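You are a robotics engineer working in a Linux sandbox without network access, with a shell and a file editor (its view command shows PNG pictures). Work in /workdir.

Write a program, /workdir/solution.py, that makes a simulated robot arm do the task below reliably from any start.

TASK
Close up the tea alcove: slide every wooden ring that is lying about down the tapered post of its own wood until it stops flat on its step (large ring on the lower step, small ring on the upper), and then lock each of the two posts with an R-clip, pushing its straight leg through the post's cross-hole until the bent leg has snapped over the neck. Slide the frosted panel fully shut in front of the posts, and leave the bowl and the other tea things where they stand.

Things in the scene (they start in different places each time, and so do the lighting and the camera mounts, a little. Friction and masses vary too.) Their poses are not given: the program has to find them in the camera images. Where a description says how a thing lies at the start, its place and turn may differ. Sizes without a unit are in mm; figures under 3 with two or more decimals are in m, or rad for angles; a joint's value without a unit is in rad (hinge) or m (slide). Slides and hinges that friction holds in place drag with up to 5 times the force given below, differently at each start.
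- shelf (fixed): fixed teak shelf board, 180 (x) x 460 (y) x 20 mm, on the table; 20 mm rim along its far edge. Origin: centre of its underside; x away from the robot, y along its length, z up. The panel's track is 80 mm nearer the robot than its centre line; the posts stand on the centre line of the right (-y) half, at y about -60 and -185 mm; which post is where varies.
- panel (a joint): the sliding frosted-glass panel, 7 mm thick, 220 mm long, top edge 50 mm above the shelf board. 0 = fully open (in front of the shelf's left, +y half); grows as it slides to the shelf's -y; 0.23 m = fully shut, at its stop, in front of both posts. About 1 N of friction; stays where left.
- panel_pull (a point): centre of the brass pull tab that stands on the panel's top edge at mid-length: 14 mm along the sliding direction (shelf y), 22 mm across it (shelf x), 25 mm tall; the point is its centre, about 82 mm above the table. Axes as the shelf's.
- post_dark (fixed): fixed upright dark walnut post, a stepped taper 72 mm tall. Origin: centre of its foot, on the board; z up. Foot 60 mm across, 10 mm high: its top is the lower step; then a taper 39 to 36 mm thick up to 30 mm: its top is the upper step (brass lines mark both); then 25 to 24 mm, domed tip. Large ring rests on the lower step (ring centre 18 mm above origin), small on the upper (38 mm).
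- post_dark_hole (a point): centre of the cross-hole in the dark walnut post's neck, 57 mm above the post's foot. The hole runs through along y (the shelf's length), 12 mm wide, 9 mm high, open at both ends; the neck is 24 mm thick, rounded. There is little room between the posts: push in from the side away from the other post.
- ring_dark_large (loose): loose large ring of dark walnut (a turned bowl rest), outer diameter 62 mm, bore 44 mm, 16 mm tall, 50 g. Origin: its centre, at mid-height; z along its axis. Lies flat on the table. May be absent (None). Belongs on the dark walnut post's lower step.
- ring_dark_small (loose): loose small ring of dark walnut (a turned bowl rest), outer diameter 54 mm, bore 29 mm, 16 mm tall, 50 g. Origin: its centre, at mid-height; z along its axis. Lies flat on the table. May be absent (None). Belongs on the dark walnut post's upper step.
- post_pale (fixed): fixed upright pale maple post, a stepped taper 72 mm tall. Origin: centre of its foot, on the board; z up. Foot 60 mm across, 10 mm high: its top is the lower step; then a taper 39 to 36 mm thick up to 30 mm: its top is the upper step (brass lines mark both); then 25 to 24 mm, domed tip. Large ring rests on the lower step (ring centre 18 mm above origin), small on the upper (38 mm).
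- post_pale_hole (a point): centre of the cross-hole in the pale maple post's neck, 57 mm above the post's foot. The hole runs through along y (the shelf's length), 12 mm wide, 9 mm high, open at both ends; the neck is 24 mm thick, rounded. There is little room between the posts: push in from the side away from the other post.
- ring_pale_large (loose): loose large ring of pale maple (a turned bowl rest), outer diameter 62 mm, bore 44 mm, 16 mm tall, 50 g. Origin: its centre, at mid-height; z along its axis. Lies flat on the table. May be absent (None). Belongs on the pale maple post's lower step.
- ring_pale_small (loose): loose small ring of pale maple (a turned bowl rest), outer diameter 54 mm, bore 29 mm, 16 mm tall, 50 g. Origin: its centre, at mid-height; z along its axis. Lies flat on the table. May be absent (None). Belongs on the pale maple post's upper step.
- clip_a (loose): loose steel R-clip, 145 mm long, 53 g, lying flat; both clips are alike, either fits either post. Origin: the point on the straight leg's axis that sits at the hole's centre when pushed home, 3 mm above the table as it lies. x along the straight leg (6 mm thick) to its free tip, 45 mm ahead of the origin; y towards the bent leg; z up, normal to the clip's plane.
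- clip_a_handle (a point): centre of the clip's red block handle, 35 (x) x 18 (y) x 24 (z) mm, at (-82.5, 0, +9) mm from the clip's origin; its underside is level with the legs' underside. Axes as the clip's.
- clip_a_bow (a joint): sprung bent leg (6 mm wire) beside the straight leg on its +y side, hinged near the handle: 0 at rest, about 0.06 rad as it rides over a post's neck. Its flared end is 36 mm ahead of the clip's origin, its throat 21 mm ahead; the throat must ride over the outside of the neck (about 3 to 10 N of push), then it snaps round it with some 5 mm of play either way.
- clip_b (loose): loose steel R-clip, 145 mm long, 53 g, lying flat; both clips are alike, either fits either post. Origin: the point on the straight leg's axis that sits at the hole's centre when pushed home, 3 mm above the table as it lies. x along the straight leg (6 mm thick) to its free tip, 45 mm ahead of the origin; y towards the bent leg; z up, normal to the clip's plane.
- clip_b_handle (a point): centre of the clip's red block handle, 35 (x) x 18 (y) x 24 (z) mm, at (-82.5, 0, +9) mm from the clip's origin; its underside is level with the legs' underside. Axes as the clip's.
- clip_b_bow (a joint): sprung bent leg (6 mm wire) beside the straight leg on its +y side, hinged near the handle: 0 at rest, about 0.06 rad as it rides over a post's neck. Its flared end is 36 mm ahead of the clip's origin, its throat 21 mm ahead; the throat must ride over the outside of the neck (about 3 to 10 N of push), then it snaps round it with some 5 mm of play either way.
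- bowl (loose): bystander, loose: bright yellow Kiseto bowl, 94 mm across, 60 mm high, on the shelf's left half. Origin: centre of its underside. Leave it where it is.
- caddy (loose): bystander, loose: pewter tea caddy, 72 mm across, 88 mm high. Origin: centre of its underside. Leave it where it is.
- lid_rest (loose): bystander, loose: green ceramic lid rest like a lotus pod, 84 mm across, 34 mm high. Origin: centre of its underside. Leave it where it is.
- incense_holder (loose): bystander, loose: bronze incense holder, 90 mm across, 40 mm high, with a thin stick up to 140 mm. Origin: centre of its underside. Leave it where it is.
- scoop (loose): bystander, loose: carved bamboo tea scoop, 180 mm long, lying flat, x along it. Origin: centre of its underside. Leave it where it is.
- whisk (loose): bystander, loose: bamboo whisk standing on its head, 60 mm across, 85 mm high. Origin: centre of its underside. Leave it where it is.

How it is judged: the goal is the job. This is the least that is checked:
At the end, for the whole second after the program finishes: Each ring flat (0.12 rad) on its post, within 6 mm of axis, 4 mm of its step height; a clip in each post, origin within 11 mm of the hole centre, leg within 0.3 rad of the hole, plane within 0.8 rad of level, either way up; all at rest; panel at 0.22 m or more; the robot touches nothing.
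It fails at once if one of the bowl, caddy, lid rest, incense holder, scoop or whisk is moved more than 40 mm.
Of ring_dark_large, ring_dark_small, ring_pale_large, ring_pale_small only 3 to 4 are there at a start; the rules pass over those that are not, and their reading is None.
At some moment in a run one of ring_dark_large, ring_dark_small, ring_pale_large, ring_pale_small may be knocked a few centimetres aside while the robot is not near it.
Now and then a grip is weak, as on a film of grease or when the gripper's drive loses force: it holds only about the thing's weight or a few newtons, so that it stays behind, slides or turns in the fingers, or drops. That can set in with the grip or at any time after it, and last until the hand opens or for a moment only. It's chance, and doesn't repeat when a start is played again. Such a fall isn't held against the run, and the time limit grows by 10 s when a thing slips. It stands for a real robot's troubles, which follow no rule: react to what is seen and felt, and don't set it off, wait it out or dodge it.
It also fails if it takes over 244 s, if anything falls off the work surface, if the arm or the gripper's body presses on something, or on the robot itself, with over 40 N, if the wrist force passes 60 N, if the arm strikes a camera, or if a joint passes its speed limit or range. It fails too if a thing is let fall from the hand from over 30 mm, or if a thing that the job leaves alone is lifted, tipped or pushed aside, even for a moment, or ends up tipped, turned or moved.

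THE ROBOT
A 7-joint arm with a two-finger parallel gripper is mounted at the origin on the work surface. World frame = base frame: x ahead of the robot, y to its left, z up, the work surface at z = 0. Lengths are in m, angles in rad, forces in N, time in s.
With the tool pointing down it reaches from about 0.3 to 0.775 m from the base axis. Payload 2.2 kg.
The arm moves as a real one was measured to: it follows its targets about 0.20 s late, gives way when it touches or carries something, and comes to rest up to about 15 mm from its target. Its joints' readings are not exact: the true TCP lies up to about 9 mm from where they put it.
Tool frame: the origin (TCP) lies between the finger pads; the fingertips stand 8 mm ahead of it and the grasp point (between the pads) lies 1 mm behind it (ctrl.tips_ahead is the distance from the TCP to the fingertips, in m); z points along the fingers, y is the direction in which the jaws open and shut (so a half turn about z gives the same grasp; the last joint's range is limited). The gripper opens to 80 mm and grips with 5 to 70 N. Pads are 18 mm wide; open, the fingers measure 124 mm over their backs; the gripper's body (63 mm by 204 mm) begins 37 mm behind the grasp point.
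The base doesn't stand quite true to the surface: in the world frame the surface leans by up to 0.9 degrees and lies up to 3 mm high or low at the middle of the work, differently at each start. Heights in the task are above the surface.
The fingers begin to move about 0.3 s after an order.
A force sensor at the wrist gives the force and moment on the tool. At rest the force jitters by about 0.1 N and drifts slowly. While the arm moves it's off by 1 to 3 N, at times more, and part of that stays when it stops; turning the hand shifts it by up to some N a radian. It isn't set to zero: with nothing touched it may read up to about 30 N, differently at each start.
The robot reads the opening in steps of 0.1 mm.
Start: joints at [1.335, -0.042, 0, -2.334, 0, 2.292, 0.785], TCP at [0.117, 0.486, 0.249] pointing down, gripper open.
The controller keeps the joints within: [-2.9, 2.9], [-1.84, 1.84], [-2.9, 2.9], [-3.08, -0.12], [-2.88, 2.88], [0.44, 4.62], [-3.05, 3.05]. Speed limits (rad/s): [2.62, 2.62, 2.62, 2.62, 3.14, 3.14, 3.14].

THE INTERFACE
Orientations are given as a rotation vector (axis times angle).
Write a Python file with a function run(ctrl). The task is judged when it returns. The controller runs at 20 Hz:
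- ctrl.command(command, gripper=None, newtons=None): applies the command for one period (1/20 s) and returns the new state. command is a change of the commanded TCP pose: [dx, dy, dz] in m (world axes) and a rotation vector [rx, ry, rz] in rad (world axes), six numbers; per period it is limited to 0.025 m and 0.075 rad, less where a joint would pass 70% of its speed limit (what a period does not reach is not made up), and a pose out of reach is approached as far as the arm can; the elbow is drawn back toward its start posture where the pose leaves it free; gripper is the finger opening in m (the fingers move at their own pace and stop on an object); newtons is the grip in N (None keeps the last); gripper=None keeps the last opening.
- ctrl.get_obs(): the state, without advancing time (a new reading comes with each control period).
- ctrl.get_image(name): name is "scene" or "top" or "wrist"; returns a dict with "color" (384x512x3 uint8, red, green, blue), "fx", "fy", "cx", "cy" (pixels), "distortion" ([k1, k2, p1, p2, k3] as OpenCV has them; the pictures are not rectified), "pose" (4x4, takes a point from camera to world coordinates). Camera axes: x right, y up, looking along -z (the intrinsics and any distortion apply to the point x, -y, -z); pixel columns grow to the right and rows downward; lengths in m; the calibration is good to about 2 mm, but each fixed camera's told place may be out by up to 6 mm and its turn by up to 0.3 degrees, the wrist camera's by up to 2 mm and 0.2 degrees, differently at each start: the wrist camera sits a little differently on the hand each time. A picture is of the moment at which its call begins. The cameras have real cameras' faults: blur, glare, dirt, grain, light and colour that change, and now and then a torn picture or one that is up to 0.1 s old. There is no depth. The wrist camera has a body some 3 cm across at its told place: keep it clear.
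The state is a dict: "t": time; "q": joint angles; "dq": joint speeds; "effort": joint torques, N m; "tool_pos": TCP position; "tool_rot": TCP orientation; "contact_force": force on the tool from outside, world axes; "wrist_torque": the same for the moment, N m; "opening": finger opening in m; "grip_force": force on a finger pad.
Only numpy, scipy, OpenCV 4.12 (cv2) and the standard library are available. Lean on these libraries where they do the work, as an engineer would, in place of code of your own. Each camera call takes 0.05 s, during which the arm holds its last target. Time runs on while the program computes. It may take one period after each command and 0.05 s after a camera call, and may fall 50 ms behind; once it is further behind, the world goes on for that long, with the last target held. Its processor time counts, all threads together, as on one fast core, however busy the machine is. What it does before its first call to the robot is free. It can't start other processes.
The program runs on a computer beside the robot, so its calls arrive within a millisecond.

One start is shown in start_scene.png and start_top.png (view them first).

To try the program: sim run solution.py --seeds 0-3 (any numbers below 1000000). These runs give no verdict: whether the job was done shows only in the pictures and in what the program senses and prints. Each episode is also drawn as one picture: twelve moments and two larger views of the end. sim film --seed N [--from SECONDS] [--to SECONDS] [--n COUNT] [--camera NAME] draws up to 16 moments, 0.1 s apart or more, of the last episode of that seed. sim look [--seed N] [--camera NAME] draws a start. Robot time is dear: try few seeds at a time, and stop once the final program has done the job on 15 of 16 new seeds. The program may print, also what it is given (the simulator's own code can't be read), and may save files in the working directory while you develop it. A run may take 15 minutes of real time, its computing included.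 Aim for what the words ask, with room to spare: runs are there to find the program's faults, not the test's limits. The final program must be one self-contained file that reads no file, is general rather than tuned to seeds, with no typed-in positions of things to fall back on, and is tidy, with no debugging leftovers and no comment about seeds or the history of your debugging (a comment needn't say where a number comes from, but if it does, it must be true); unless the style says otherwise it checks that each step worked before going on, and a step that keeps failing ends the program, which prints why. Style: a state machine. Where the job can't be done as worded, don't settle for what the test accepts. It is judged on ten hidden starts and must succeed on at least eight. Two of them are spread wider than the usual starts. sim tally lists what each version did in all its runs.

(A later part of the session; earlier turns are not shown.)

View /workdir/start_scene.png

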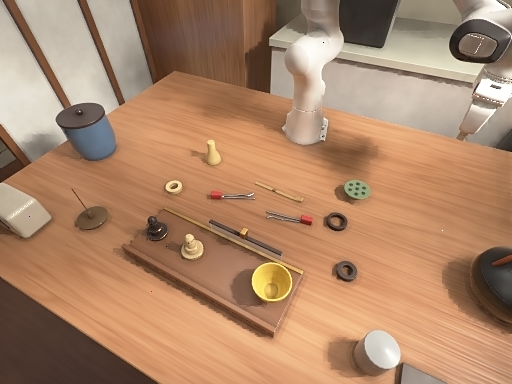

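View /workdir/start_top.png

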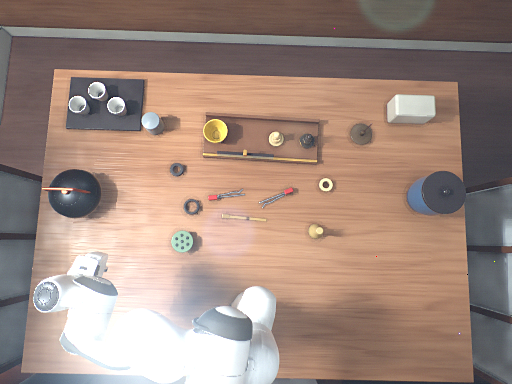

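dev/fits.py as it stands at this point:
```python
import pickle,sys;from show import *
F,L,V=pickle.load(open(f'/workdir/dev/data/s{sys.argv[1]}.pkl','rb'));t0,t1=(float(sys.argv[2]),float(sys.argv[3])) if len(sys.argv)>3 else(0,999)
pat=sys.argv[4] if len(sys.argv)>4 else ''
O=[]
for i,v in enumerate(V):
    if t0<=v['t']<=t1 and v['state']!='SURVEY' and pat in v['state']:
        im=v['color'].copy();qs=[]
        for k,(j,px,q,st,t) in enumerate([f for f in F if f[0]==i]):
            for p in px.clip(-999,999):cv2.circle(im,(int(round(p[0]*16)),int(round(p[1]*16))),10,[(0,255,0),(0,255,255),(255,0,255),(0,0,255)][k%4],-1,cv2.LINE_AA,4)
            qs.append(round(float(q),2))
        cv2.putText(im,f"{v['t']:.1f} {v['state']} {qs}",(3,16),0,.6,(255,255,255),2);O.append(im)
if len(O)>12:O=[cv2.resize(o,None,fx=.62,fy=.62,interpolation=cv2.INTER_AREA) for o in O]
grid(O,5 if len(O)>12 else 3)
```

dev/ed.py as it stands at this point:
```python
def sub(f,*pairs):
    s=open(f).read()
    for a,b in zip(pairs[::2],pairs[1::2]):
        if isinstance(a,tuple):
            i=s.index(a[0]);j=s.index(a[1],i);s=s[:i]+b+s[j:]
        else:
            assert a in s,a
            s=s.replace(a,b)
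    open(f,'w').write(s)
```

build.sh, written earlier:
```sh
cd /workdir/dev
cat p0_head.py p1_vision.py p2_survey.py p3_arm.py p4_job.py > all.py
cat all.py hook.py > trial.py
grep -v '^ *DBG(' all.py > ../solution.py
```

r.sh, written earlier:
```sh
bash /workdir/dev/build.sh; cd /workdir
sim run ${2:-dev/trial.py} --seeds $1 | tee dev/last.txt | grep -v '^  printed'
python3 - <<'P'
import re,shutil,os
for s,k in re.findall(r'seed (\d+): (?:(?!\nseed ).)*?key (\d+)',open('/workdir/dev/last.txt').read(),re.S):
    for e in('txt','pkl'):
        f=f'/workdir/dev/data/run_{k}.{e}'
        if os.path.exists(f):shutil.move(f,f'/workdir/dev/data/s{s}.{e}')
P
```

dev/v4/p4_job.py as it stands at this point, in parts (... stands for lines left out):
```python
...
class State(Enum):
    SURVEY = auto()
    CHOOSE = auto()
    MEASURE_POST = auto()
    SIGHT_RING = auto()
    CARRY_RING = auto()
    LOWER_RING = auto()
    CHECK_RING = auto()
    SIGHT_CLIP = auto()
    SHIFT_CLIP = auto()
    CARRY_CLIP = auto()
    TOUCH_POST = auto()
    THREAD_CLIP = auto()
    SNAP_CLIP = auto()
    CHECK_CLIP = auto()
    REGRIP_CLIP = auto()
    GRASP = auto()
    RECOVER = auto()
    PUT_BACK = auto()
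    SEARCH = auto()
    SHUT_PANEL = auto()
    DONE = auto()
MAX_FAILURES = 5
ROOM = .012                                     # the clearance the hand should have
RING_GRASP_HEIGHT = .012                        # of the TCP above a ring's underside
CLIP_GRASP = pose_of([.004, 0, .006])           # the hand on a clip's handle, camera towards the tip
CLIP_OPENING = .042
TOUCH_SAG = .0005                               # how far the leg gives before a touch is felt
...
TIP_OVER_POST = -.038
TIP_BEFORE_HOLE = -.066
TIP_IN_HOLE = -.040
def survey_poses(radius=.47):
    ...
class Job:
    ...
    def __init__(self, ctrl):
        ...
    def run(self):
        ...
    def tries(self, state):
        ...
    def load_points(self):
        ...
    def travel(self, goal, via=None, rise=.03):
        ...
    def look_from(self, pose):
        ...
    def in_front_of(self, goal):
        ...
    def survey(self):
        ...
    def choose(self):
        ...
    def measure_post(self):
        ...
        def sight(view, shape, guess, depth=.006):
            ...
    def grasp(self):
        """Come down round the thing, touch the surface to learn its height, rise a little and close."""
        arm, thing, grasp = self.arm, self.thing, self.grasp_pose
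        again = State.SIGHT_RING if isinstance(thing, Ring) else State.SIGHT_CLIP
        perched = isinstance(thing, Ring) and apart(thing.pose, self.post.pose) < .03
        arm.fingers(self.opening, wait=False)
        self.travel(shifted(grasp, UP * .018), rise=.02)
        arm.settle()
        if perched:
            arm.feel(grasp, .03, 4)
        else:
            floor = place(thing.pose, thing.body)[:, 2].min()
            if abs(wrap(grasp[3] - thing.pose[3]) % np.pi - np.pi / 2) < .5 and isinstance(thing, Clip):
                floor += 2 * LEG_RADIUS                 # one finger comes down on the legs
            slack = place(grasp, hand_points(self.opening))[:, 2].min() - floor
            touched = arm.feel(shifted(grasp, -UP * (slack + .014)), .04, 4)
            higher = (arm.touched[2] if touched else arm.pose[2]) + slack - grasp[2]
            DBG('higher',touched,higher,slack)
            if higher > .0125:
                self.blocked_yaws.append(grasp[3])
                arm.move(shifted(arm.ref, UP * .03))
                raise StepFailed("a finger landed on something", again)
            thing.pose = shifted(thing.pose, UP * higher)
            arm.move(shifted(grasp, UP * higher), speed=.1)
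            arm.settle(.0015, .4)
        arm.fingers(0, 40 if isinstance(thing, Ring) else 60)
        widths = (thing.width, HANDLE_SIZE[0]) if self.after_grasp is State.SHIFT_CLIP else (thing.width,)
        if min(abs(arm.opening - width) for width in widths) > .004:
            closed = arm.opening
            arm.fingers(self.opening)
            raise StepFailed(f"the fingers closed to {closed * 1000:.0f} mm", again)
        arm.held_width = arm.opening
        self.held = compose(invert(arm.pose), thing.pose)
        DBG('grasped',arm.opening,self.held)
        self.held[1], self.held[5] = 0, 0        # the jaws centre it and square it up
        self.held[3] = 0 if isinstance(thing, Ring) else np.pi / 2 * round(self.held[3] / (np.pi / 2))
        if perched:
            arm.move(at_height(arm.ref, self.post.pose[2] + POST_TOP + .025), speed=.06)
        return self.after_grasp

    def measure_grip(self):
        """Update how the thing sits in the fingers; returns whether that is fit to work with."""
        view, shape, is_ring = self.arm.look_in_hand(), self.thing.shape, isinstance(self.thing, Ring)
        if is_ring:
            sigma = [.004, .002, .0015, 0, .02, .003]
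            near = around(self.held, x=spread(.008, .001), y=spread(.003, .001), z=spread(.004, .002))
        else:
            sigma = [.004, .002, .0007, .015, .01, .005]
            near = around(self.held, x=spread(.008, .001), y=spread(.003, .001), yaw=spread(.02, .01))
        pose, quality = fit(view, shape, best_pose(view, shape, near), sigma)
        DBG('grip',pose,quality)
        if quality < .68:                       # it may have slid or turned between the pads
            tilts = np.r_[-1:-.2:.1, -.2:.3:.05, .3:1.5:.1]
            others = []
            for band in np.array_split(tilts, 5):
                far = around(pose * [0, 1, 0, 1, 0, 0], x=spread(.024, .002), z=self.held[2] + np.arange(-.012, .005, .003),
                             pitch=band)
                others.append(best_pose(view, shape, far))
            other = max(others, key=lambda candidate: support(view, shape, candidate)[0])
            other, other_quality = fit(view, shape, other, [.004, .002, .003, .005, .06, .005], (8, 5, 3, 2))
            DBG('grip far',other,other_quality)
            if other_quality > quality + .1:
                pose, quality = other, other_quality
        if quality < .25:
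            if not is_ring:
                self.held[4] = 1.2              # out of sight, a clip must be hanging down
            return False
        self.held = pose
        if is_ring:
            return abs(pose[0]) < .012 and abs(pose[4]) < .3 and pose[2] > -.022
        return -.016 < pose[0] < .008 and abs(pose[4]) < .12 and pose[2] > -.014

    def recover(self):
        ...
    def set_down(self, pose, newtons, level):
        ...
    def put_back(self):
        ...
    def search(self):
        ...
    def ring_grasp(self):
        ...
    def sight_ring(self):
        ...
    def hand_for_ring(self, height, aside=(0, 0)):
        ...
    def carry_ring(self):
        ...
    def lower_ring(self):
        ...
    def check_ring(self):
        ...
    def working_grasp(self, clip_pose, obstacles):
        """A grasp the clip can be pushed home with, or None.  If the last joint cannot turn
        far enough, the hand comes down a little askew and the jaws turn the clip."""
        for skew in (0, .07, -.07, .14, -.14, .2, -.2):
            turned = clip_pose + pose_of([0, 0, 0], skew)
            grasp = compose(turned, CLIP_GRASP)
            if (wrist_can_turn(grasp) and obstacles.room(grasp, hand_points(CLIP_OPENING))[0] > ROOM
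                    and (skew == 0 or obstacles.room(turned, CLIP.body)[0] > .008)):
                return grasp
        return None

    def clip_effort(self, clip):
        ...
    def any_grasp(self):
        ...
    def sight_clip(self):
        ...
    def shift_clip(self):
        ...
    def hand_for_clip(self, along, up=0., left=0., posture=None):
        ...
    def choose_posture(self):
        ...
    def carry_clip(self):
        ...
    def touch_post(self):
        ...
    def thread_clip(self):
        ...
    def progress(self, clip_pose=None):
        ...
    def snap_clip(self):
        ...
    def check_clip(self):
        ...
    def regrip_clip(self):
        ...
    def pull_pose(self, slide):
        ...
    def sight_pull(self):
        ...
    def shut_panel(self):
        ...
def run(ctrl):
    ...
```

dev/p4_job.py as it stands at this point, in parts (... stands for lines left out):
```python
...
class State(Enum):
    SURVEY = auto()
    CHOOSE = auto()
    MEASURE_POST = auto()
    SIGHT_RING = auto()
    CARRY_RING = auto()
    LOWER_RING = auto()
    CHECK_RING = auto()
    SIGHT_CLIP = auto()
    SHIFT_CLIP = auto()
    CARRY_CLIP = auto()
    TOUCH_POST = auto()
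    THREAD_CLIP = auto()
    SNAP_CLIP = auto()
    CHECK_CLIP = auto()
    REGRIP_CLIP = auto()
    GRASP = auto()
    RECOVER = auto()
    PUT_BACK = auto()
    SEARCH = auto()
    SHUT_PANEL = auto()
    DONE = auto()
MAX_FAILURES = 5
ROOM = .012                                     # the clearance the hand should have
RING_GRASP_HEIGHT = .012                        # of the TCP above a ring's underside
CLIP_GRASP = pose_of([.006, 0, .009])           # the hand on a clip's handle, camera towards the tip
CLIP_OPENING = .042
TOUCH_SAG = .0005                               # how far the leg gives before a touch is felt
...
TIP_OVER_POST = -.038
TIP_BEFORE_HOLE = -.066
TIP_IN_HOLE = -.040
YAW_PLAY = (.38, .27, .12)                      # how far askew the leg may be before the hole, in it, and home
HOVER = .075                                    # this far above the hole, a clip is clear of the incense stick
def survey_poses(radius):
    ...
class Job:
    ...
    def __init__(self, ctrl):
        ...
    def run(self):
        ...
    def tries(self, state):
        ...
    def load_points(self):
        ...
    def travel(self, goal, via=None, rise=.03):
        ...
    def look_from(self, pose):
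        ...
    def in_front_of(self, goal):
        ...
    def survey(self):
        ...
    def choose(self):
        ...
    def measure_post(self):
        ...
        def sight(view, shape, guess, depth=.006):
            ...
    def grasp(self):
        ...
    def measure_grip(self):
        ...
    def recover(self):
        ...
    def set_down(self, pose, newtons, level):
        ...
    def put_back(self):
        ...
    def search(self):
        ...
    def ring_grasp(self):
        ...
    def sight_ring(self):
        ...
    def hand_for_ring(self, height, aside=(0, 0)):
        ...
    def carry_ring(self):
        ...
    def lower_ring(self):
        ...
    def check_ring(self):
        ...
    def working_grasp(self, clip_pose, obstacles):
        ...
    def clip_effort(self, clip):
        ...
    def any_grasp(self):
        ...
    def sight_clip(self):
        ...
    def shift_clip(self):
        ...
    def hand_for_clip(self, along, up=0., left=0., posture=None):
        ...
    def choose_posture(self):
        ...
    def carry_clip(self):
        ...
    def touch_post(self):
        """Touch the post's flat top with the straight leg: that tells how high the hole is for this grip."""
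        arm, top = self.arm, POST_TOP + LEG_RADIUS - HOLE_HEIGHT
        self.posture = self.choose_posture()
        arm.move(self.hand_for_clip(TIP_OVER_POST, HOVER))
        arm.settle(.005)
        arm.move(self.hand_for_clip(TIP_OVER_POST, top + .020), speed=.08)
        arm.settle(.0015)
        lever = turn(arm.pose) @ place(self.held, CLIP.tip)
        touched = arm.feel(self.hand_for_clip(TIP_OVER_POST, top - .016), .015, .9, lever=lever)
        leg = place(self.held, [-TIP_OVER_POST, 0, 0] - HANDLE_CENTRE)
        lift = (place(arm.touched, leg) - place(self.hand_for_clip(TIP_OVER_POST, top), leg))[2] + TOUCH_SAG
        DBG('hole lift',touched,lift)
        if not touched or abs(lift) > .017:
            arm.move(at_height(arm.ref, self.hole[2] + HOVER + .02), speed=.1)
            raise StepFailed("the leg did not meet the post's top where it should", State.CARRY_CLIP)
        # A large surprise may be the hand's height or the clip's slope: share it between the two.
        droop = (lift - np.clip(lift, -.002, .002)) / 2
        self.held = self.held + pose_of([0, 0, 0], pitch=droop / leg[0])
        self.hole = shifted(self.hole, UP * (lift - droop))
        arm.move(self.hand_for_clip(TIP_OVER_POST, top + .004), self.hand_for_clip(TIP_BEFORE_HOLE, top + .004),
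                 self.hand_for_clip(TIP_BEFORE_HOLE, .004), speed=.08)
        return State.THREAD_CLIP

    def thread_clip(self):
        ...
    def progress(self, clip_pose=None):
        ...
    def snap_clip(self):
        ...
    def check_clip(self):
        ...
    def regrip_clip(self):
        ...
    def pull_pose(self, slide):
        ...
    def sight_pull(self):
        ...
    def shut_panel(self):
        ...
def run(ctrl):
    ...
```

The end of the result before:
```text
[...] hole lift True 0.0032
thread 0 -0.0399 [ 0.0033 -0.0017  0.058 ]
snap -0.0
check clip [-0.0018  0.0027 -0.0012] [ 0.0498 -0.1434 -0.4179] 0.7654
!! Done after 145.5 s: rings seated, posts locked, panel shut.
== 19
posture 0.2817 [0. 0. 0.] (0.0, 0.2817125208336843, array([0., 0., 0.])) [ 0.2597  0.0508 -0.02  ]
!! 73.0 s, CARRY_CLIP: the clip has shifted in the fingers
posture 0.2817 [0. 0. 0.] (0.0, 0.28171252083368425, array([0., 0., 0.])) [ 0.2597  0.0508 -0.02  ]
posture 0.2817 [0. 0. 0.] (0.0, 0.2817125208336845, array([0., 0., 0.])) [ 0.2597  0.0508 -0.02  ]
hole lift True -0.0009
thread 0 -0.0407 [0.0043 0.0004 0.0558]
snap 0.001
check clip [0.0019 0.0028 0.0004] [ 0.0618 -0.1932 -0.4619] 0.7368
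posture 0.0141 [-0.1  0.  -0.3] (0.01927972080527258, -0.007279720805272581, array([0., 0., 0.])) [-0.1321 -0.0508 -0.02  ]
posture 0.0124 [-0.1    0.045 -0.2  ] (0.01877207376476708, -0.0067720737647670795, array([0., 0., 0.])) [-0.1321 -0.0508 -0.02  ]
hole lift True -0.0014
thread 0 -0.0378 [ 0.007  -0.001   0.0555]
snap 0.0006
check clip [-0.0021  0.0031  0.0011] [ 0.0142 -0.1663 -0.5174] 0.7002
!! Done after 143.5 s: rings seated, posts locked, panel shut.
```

```bash
cd /workdir/dev; grep -B12 -A22 "shifted" data/s19.txt; grep -h "^grip" data/s17.txt data/s20.txt; python3 fits.py 19 60 90 CARRY_CLIP
```

View /workdir/m.png

View /workdir/pics/film_52_20.png

```text
STATE CHECK_RING 60.6
seated 0.7633 0.4069 [-0.0006 -0.0061  0.0083  0.     -0.1485 -0.0811]
STATE CHOOSE 62.0
STATE SIGHT_CLIP 62.0
clip [ 0.4867 -0.1156  0.0147  1.0498  0.0009  0.003 ] [-0.0058 -0.0006  0.0027 -0.0302  0.0009  0.003 ] 0.915
STATE GRASP 65.6
higher True 0.0012 0.013
grasped 0.0188 [-0.0061  0.0001 -0.0084  0.1401  0.0005 -0.0003]
STATE CARRY_CLIP 69.7
posture 0.2817 [0. 0. 0.] (0.0, 0.2817125208336843, array([0., 0., 0.])) [ 0.2597  0.0508 -0.02  ]
grip [-0.0046 -0.0039 -0.0084  0.0228  0.0014 -0.0001] 0.2709
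grip far [-0.0243 -0.0033 -0.0058  0.0229  0.886   0.0001] 0.4859
!! 73.0 s, CARRY_CLIP: the clip has shifted in the fingers
STATE PUT_BACK 73.0
STATE SIGHT_CLIP 79.1
clip [ 0.4936 -0.0993  0.0129  1.0207 -0.0013  0.0012] [ 0.0069  0.0163 -0.003  -0.029  -0.0013  0.0012] 0.9149
any grasp 0.031 [ 0.      0.      0.008   1.5708 -0.      0.    ]
STATE GRASP 80.8
higher True 0.0023 0.006
grasped 0.0346 [-0.0001 -0.     -0.0071 -1.5708 -0.     -0.0003]
STATE SHIFT_CLIP 85.6
shift [0.02 0.   0.   0.   0.   0.  ]
STATE SIGHT_CLIP 87.9
clip [ 0.5149 -0.1022  0.0159  1.0111  0.001  -0.0014] [ 0.0013 -0.0029  0.0007 -0.0097  0.001  -0.0014] 0.9229
STATE GRASP 90.3
higher True 0.0007 0.0131
grasped 0.0175 [-0.0055 -0.0002 -0.0083  0.0003 -0.0001 -0.0004]
STATE CARRY_CLIP 94.4
posture 0.2817 [0. 0. 0.] (0.0, 0.28171252083368425, array([0., 0., 0.])) [ 0.2597  0.0508 -0.02  ]
grip [-0.0058  0.0016 -0.0084  0.0085  0.002  -0.0001] 0.6532
grip far [-0.007   0.0009 -0.0132  0.0077 -0.0228 -0.0006] 0.7049
grip [-0.005   0.0019 -0.0087  0.0004  0.006  -0.0007] 0.7401
STATE TOUCH_POST 99.9
posture 0.2817 [0. 0. 0.] (0.0, 0.2817125208336845, array([0., 0., 0.])) [ 0.2597  0.0508 -0.02  ]
hole lift True -0.0009
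grip [ 0.0045  0.0013 -0.0125  0.     -0.0083 -0.0004] 0.8247
grip [-0.0017  0.0005 -0.0138  0.     -0.0006  0.0005] 0.8116
grip [-0.0013  0.0007 -0.0125  0.     -0.0037  0.0004] 0.8278
grip [-0.008   0.0016 -0.0087  0.0057  0.0009  0.0001] 0.6799
grip far [-0.0081  0.0015 -0.0088  0.0061  0.0028  0.0001] 0.6754
grip [-0.0075  0.0003 -0.0084  0.0105 -0.0015 -0.0001] 0.7272
grip [-0.0076  0.0004 -0.0085  0.0161 -0.0021 -0.0003] 0.7019
grip [-0.003   0.0017 -0.0084 -0.0123  0.002   0.0007] 0.8502
grip [-0.0032  0.0019 -0.0085 -0.0087  0.0046  0.0011] 0.7382
grip [-0.0019  0.0009 -0.0084  0.0036  0.007   0.0013] 0.7326
grip [ 0.0033  0.0008 -0.0135  0.      0.0021 -0.0007] 0.7672
grip [-0.0008  0.0006 -0.0145  0.     -0.0119 -0.0007] 0.7056
grip [-0.0006  0.0002 -0.0152  0.     -0.0141  0.0013] 0.8663
grip [-0.0015 -0.0001 -0.0147  0.     -0.0187  0.0002] 0.8942
grip [-0.0031  0.0006 -0.0088  0.0135  0.0045 -0.0005] 0.8393
grip [-0.003   0.0007 -0.009   0.0105  0.0048 -0.0012] 0.8518
grip [-0.003   0.0006 -0.0092  0.0106  0.0122 -0.0023] 0.8751
grip [-0.0017  0.0009 -0.0089 -0.0182  0.007  -0.0006] 0.9332
grip [-0.0019  0.0012 -0.0091 -0.0192  0.008  -0.001 ] 0.8779
grip [-0.0028  0.0008 -0.0094 -0.0146  0.0157 -0.0012] 0.8633
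```

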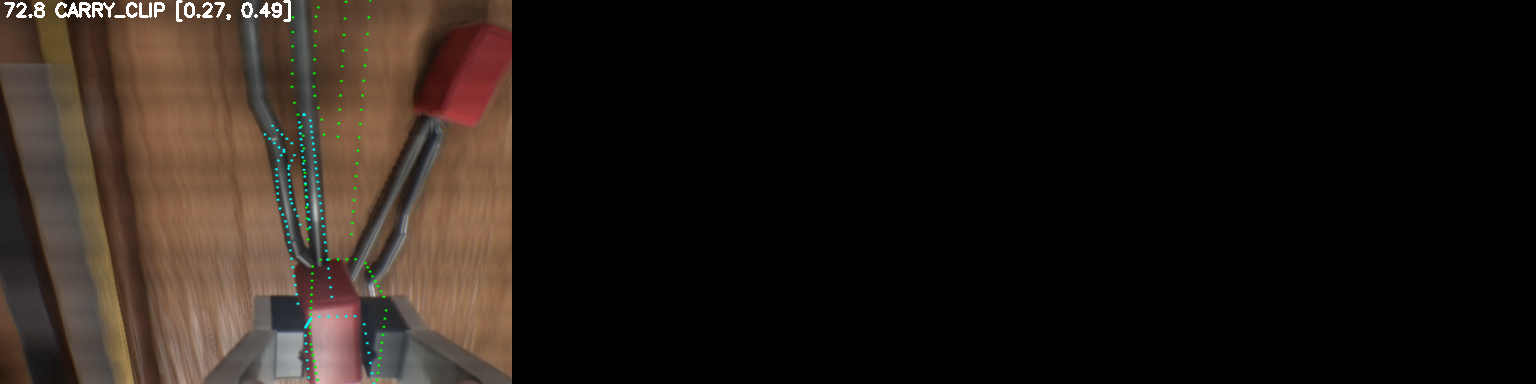

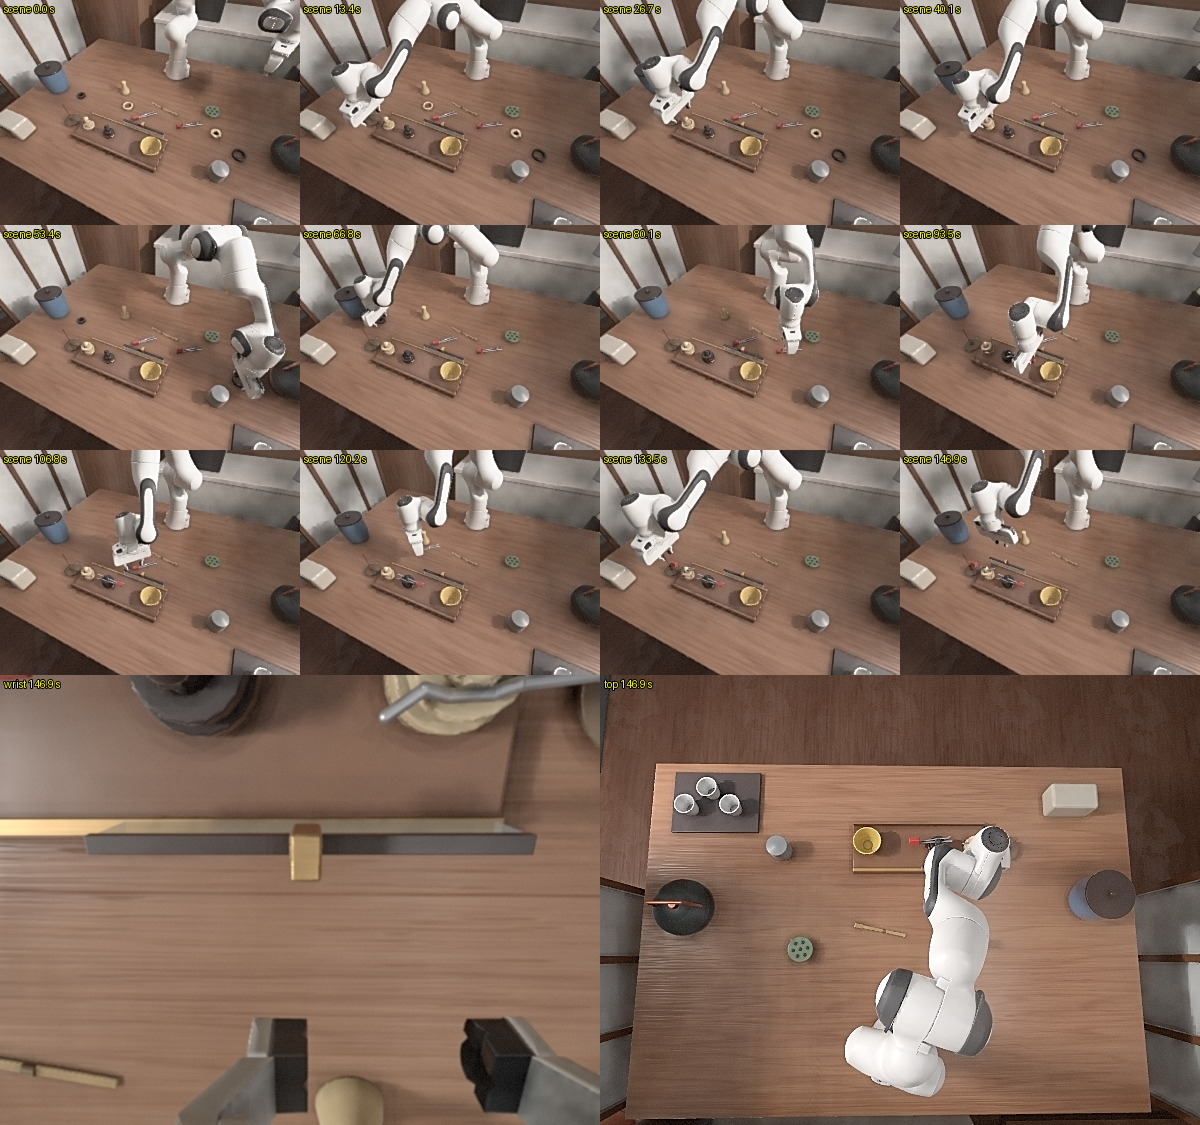

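```bash
cd /workdir/dev; python3 - <<'P'
from ed import sub
sub('p4_job.py',
'for skew in (0, .07, -.07, .14, -.14, .2, -.2):','for skew in (0, .06, -.06):',
'''far enough, the hand comes down a little askew and the jaws turn the clip."""''','''far enough, the hand comes down a little askew."""''',
'y=spread(.003, .001), yaw=spread(.02, .01))','y=spread(.003, .001), yaw=spread(.06, .01))',
('        widths = (thing.width','            closed = arm'),'''        widths = (thing.width, HANDLE_SIZE[0]) if self.after_grasp is State.SHIFT_CLIP else (thing.width,)
        excess = min((arm.opening - width for width in widths), key=abs)
        if abs(excess) > .004:
''',
('        self.held[1], self.held[5] = 0, 0','        if perched:\n            arm.move(at_h'),'''        self.held[1], self.held[5] = 0, 0       # the jaws centre it
        if isinstance(thing, Ring):
            self.held[3] = 0
        elif excess < .0003:                    # they have also turned it square
            self.held[3] = np.pi / 2 * round(self.held[3] / (np.pi / 2))
''',
'droop = (lift - np.clip(lift, -.002, .002)) / 2','droop = .7 * (lift - np.clip(lift, -.002, .002))')
P
cat > inj.py <<'P'

# ---- forced faults
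_run2=run
def run(ctrl):
    key=int(abs(ctrl.get_image('top')['pose'][:3].sum())*1e4)
    plan=PLANS[key%len(PLANS)] if len(PLANS)>1 else PLANS[0]
    st=dict(name=None,n=Counter(),t0=0,until=-1,open=None)
    jobs=[];ji=Job.__init__
    def init(s,c): jobs.append(s);ji(s,c)
    Job.__init__=init
    class C:
        def __getattr__(s,k):return getattr(ctrl,k)
        def command(s,c,g=None,n=None):
            t=_LOG[-1][0] if _LOG else 0
            if _ST[0]!=st['name']: st['name']=_ST[0];st['n'][_ST[0]]+=1;st['t0']=t
            for f in list(plan):
                name,k,cond,dur,extra=f
                if name==st['name'] and st['n'][name]>=k and jobs[0].arm.held_width and cond(jobs[0],t-st['t0']):
                    plan.remove(f);st['until']=t+dur;st['open']=min(.08,jobs[0].arm.opening+extra);print('FAULT',name,round(t,1),jobs[0].arm.pose)
            if t<st['until'] and g==0: g=st['open']
            return ctrl.command(c,g,n)
    _run2(C())
near=lambda d:(lambda j,t:apart(j.arm.pose,j.post.pose)<d)
after=lambda s:(lambda j,t:t>s)
P
bash build.sh
(cat trial.py inj.py; echo "PLANS=[[('CARRY_RING',1,near(.2),.5,.006),('LOWER_RING',2,after(0),.5,.006),('SNAP_CLIP',1,after(0),4,.002),('TOUCH_POST',2,after(1),.5,.006)]]") > f1.py
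bash r.sh 30,31 dev/f1.py
```

```text
seed 30: ran (134.03 s, 5.23 s of it while the program computed)
  peaks (forces smoothed over 0.04 s; joint_speed as a share of its limit): {'wrist_N': 12.27, 'joint_speed': 0.54}
    key 24758
    FAULT CARRY_RING 17.4 [ 0.4945 -0.2441  0.1194  1.5688  0.0011  0.0033]
    18.4 s, CARRY_RING: the ring has shifted in the fingers
    18.6 s, PUT_BACK: it slipped out of the fingers
    FAULT LOWER_RING 42.5 [ 0.6716 -0.2025  0.119   1.5519  0.0012 -0.0022]
    43.4 s, LOWER_RING: it slipped out of the fingers
    45.5 s, CHECK_RING: the ring is not on its step
    FAULT SNAP_CLIP 107.1 [ 0.6748  0.081   0.0984 -1.5876 -0.003   0.0007]
    110.7 s, CHECK_CLIP: the clip is 28 mm short of home
    114.2 s, REGRIP_CLIP: the fingers missed the handle
    115.9 s, CHECK_CLIP: the clip is 29 mm short of home
    119.7 s, REGRIP_CLIP: the fingers missed the handle
    121.4 s, CHECK_CLIP: the clip is 31 mm short of home
    124.6 s, REGRIP_CLIP: it slipped out of the fingers
    127.1 s, CHECK_CLIP: the clip is 22 mm short of home
    130.8 s, REGRIP_CLIP: the fingers missed the handle
    132.6 s, CHECK_CLIP: the clip is 29 mm short of home
    Giving up: CHECK_CLIP keeps failing (the clip is 29 mm short of home).
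seed 31: ran (204.08 s, 7.08 s of it while the program computed)
  peaks (forces smoothed over 0.04 s; joint_speed as a share of its limit): {'wrist_N': 12.44, 'joint_speed': 0.56}
    key 26356
    17.0 s, CARRY_RING: it slipped out of the fingers
    FAULT CARRY_RING 25.5 [ 0.5308 -0.2095  0.1217  1.5673  0.0054  0.006 ]
    26.5 s, CARRY_RING: it slipped out of the fingers
    FAULT LOWER_RING 49.4 [ 0.6931 -0.151   0.1209  1.5562  0.0006  0.0001]
    50.3 s, LOWER_RING: it slipped out of the fingers
    52.6 s, CHECK_RING: the ring is not on its step
    84.1 s, MEASURE_POST: the pale post is not clearly seen
    FAULT SNAP_CLIP 140.7 [ 0.6943  0.1359  0.1065 -1.5691 -0.0195  0.0016]
    144.4 s, CHECK_CLIP: the clip is not in the hole
    FAULT TOUCH_POST 174.6 [ 0.6943  0.1319  0.1776 -1.5445 -0.013   0.0008]
    175.6 s, TOUCH_POST: it slipped out of the fingers
    182.4 s, GRASP: a finger landed on something
    187.5 s, GRASP: a finger landed on something
    192.6 s, GRASP: a finger landed on something
    197.8 s, GRASP: a finger landed on something
    202.8 s, GRASP: a finger landed on something
    Giving up: GRASP keeps failing (a finger landed on something).
seed 30 drawn, picture: /workdir/pics/film_54_30.png
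seed 31 drawn, picture: /workdir/pics/film_54_31.png
2 run
```

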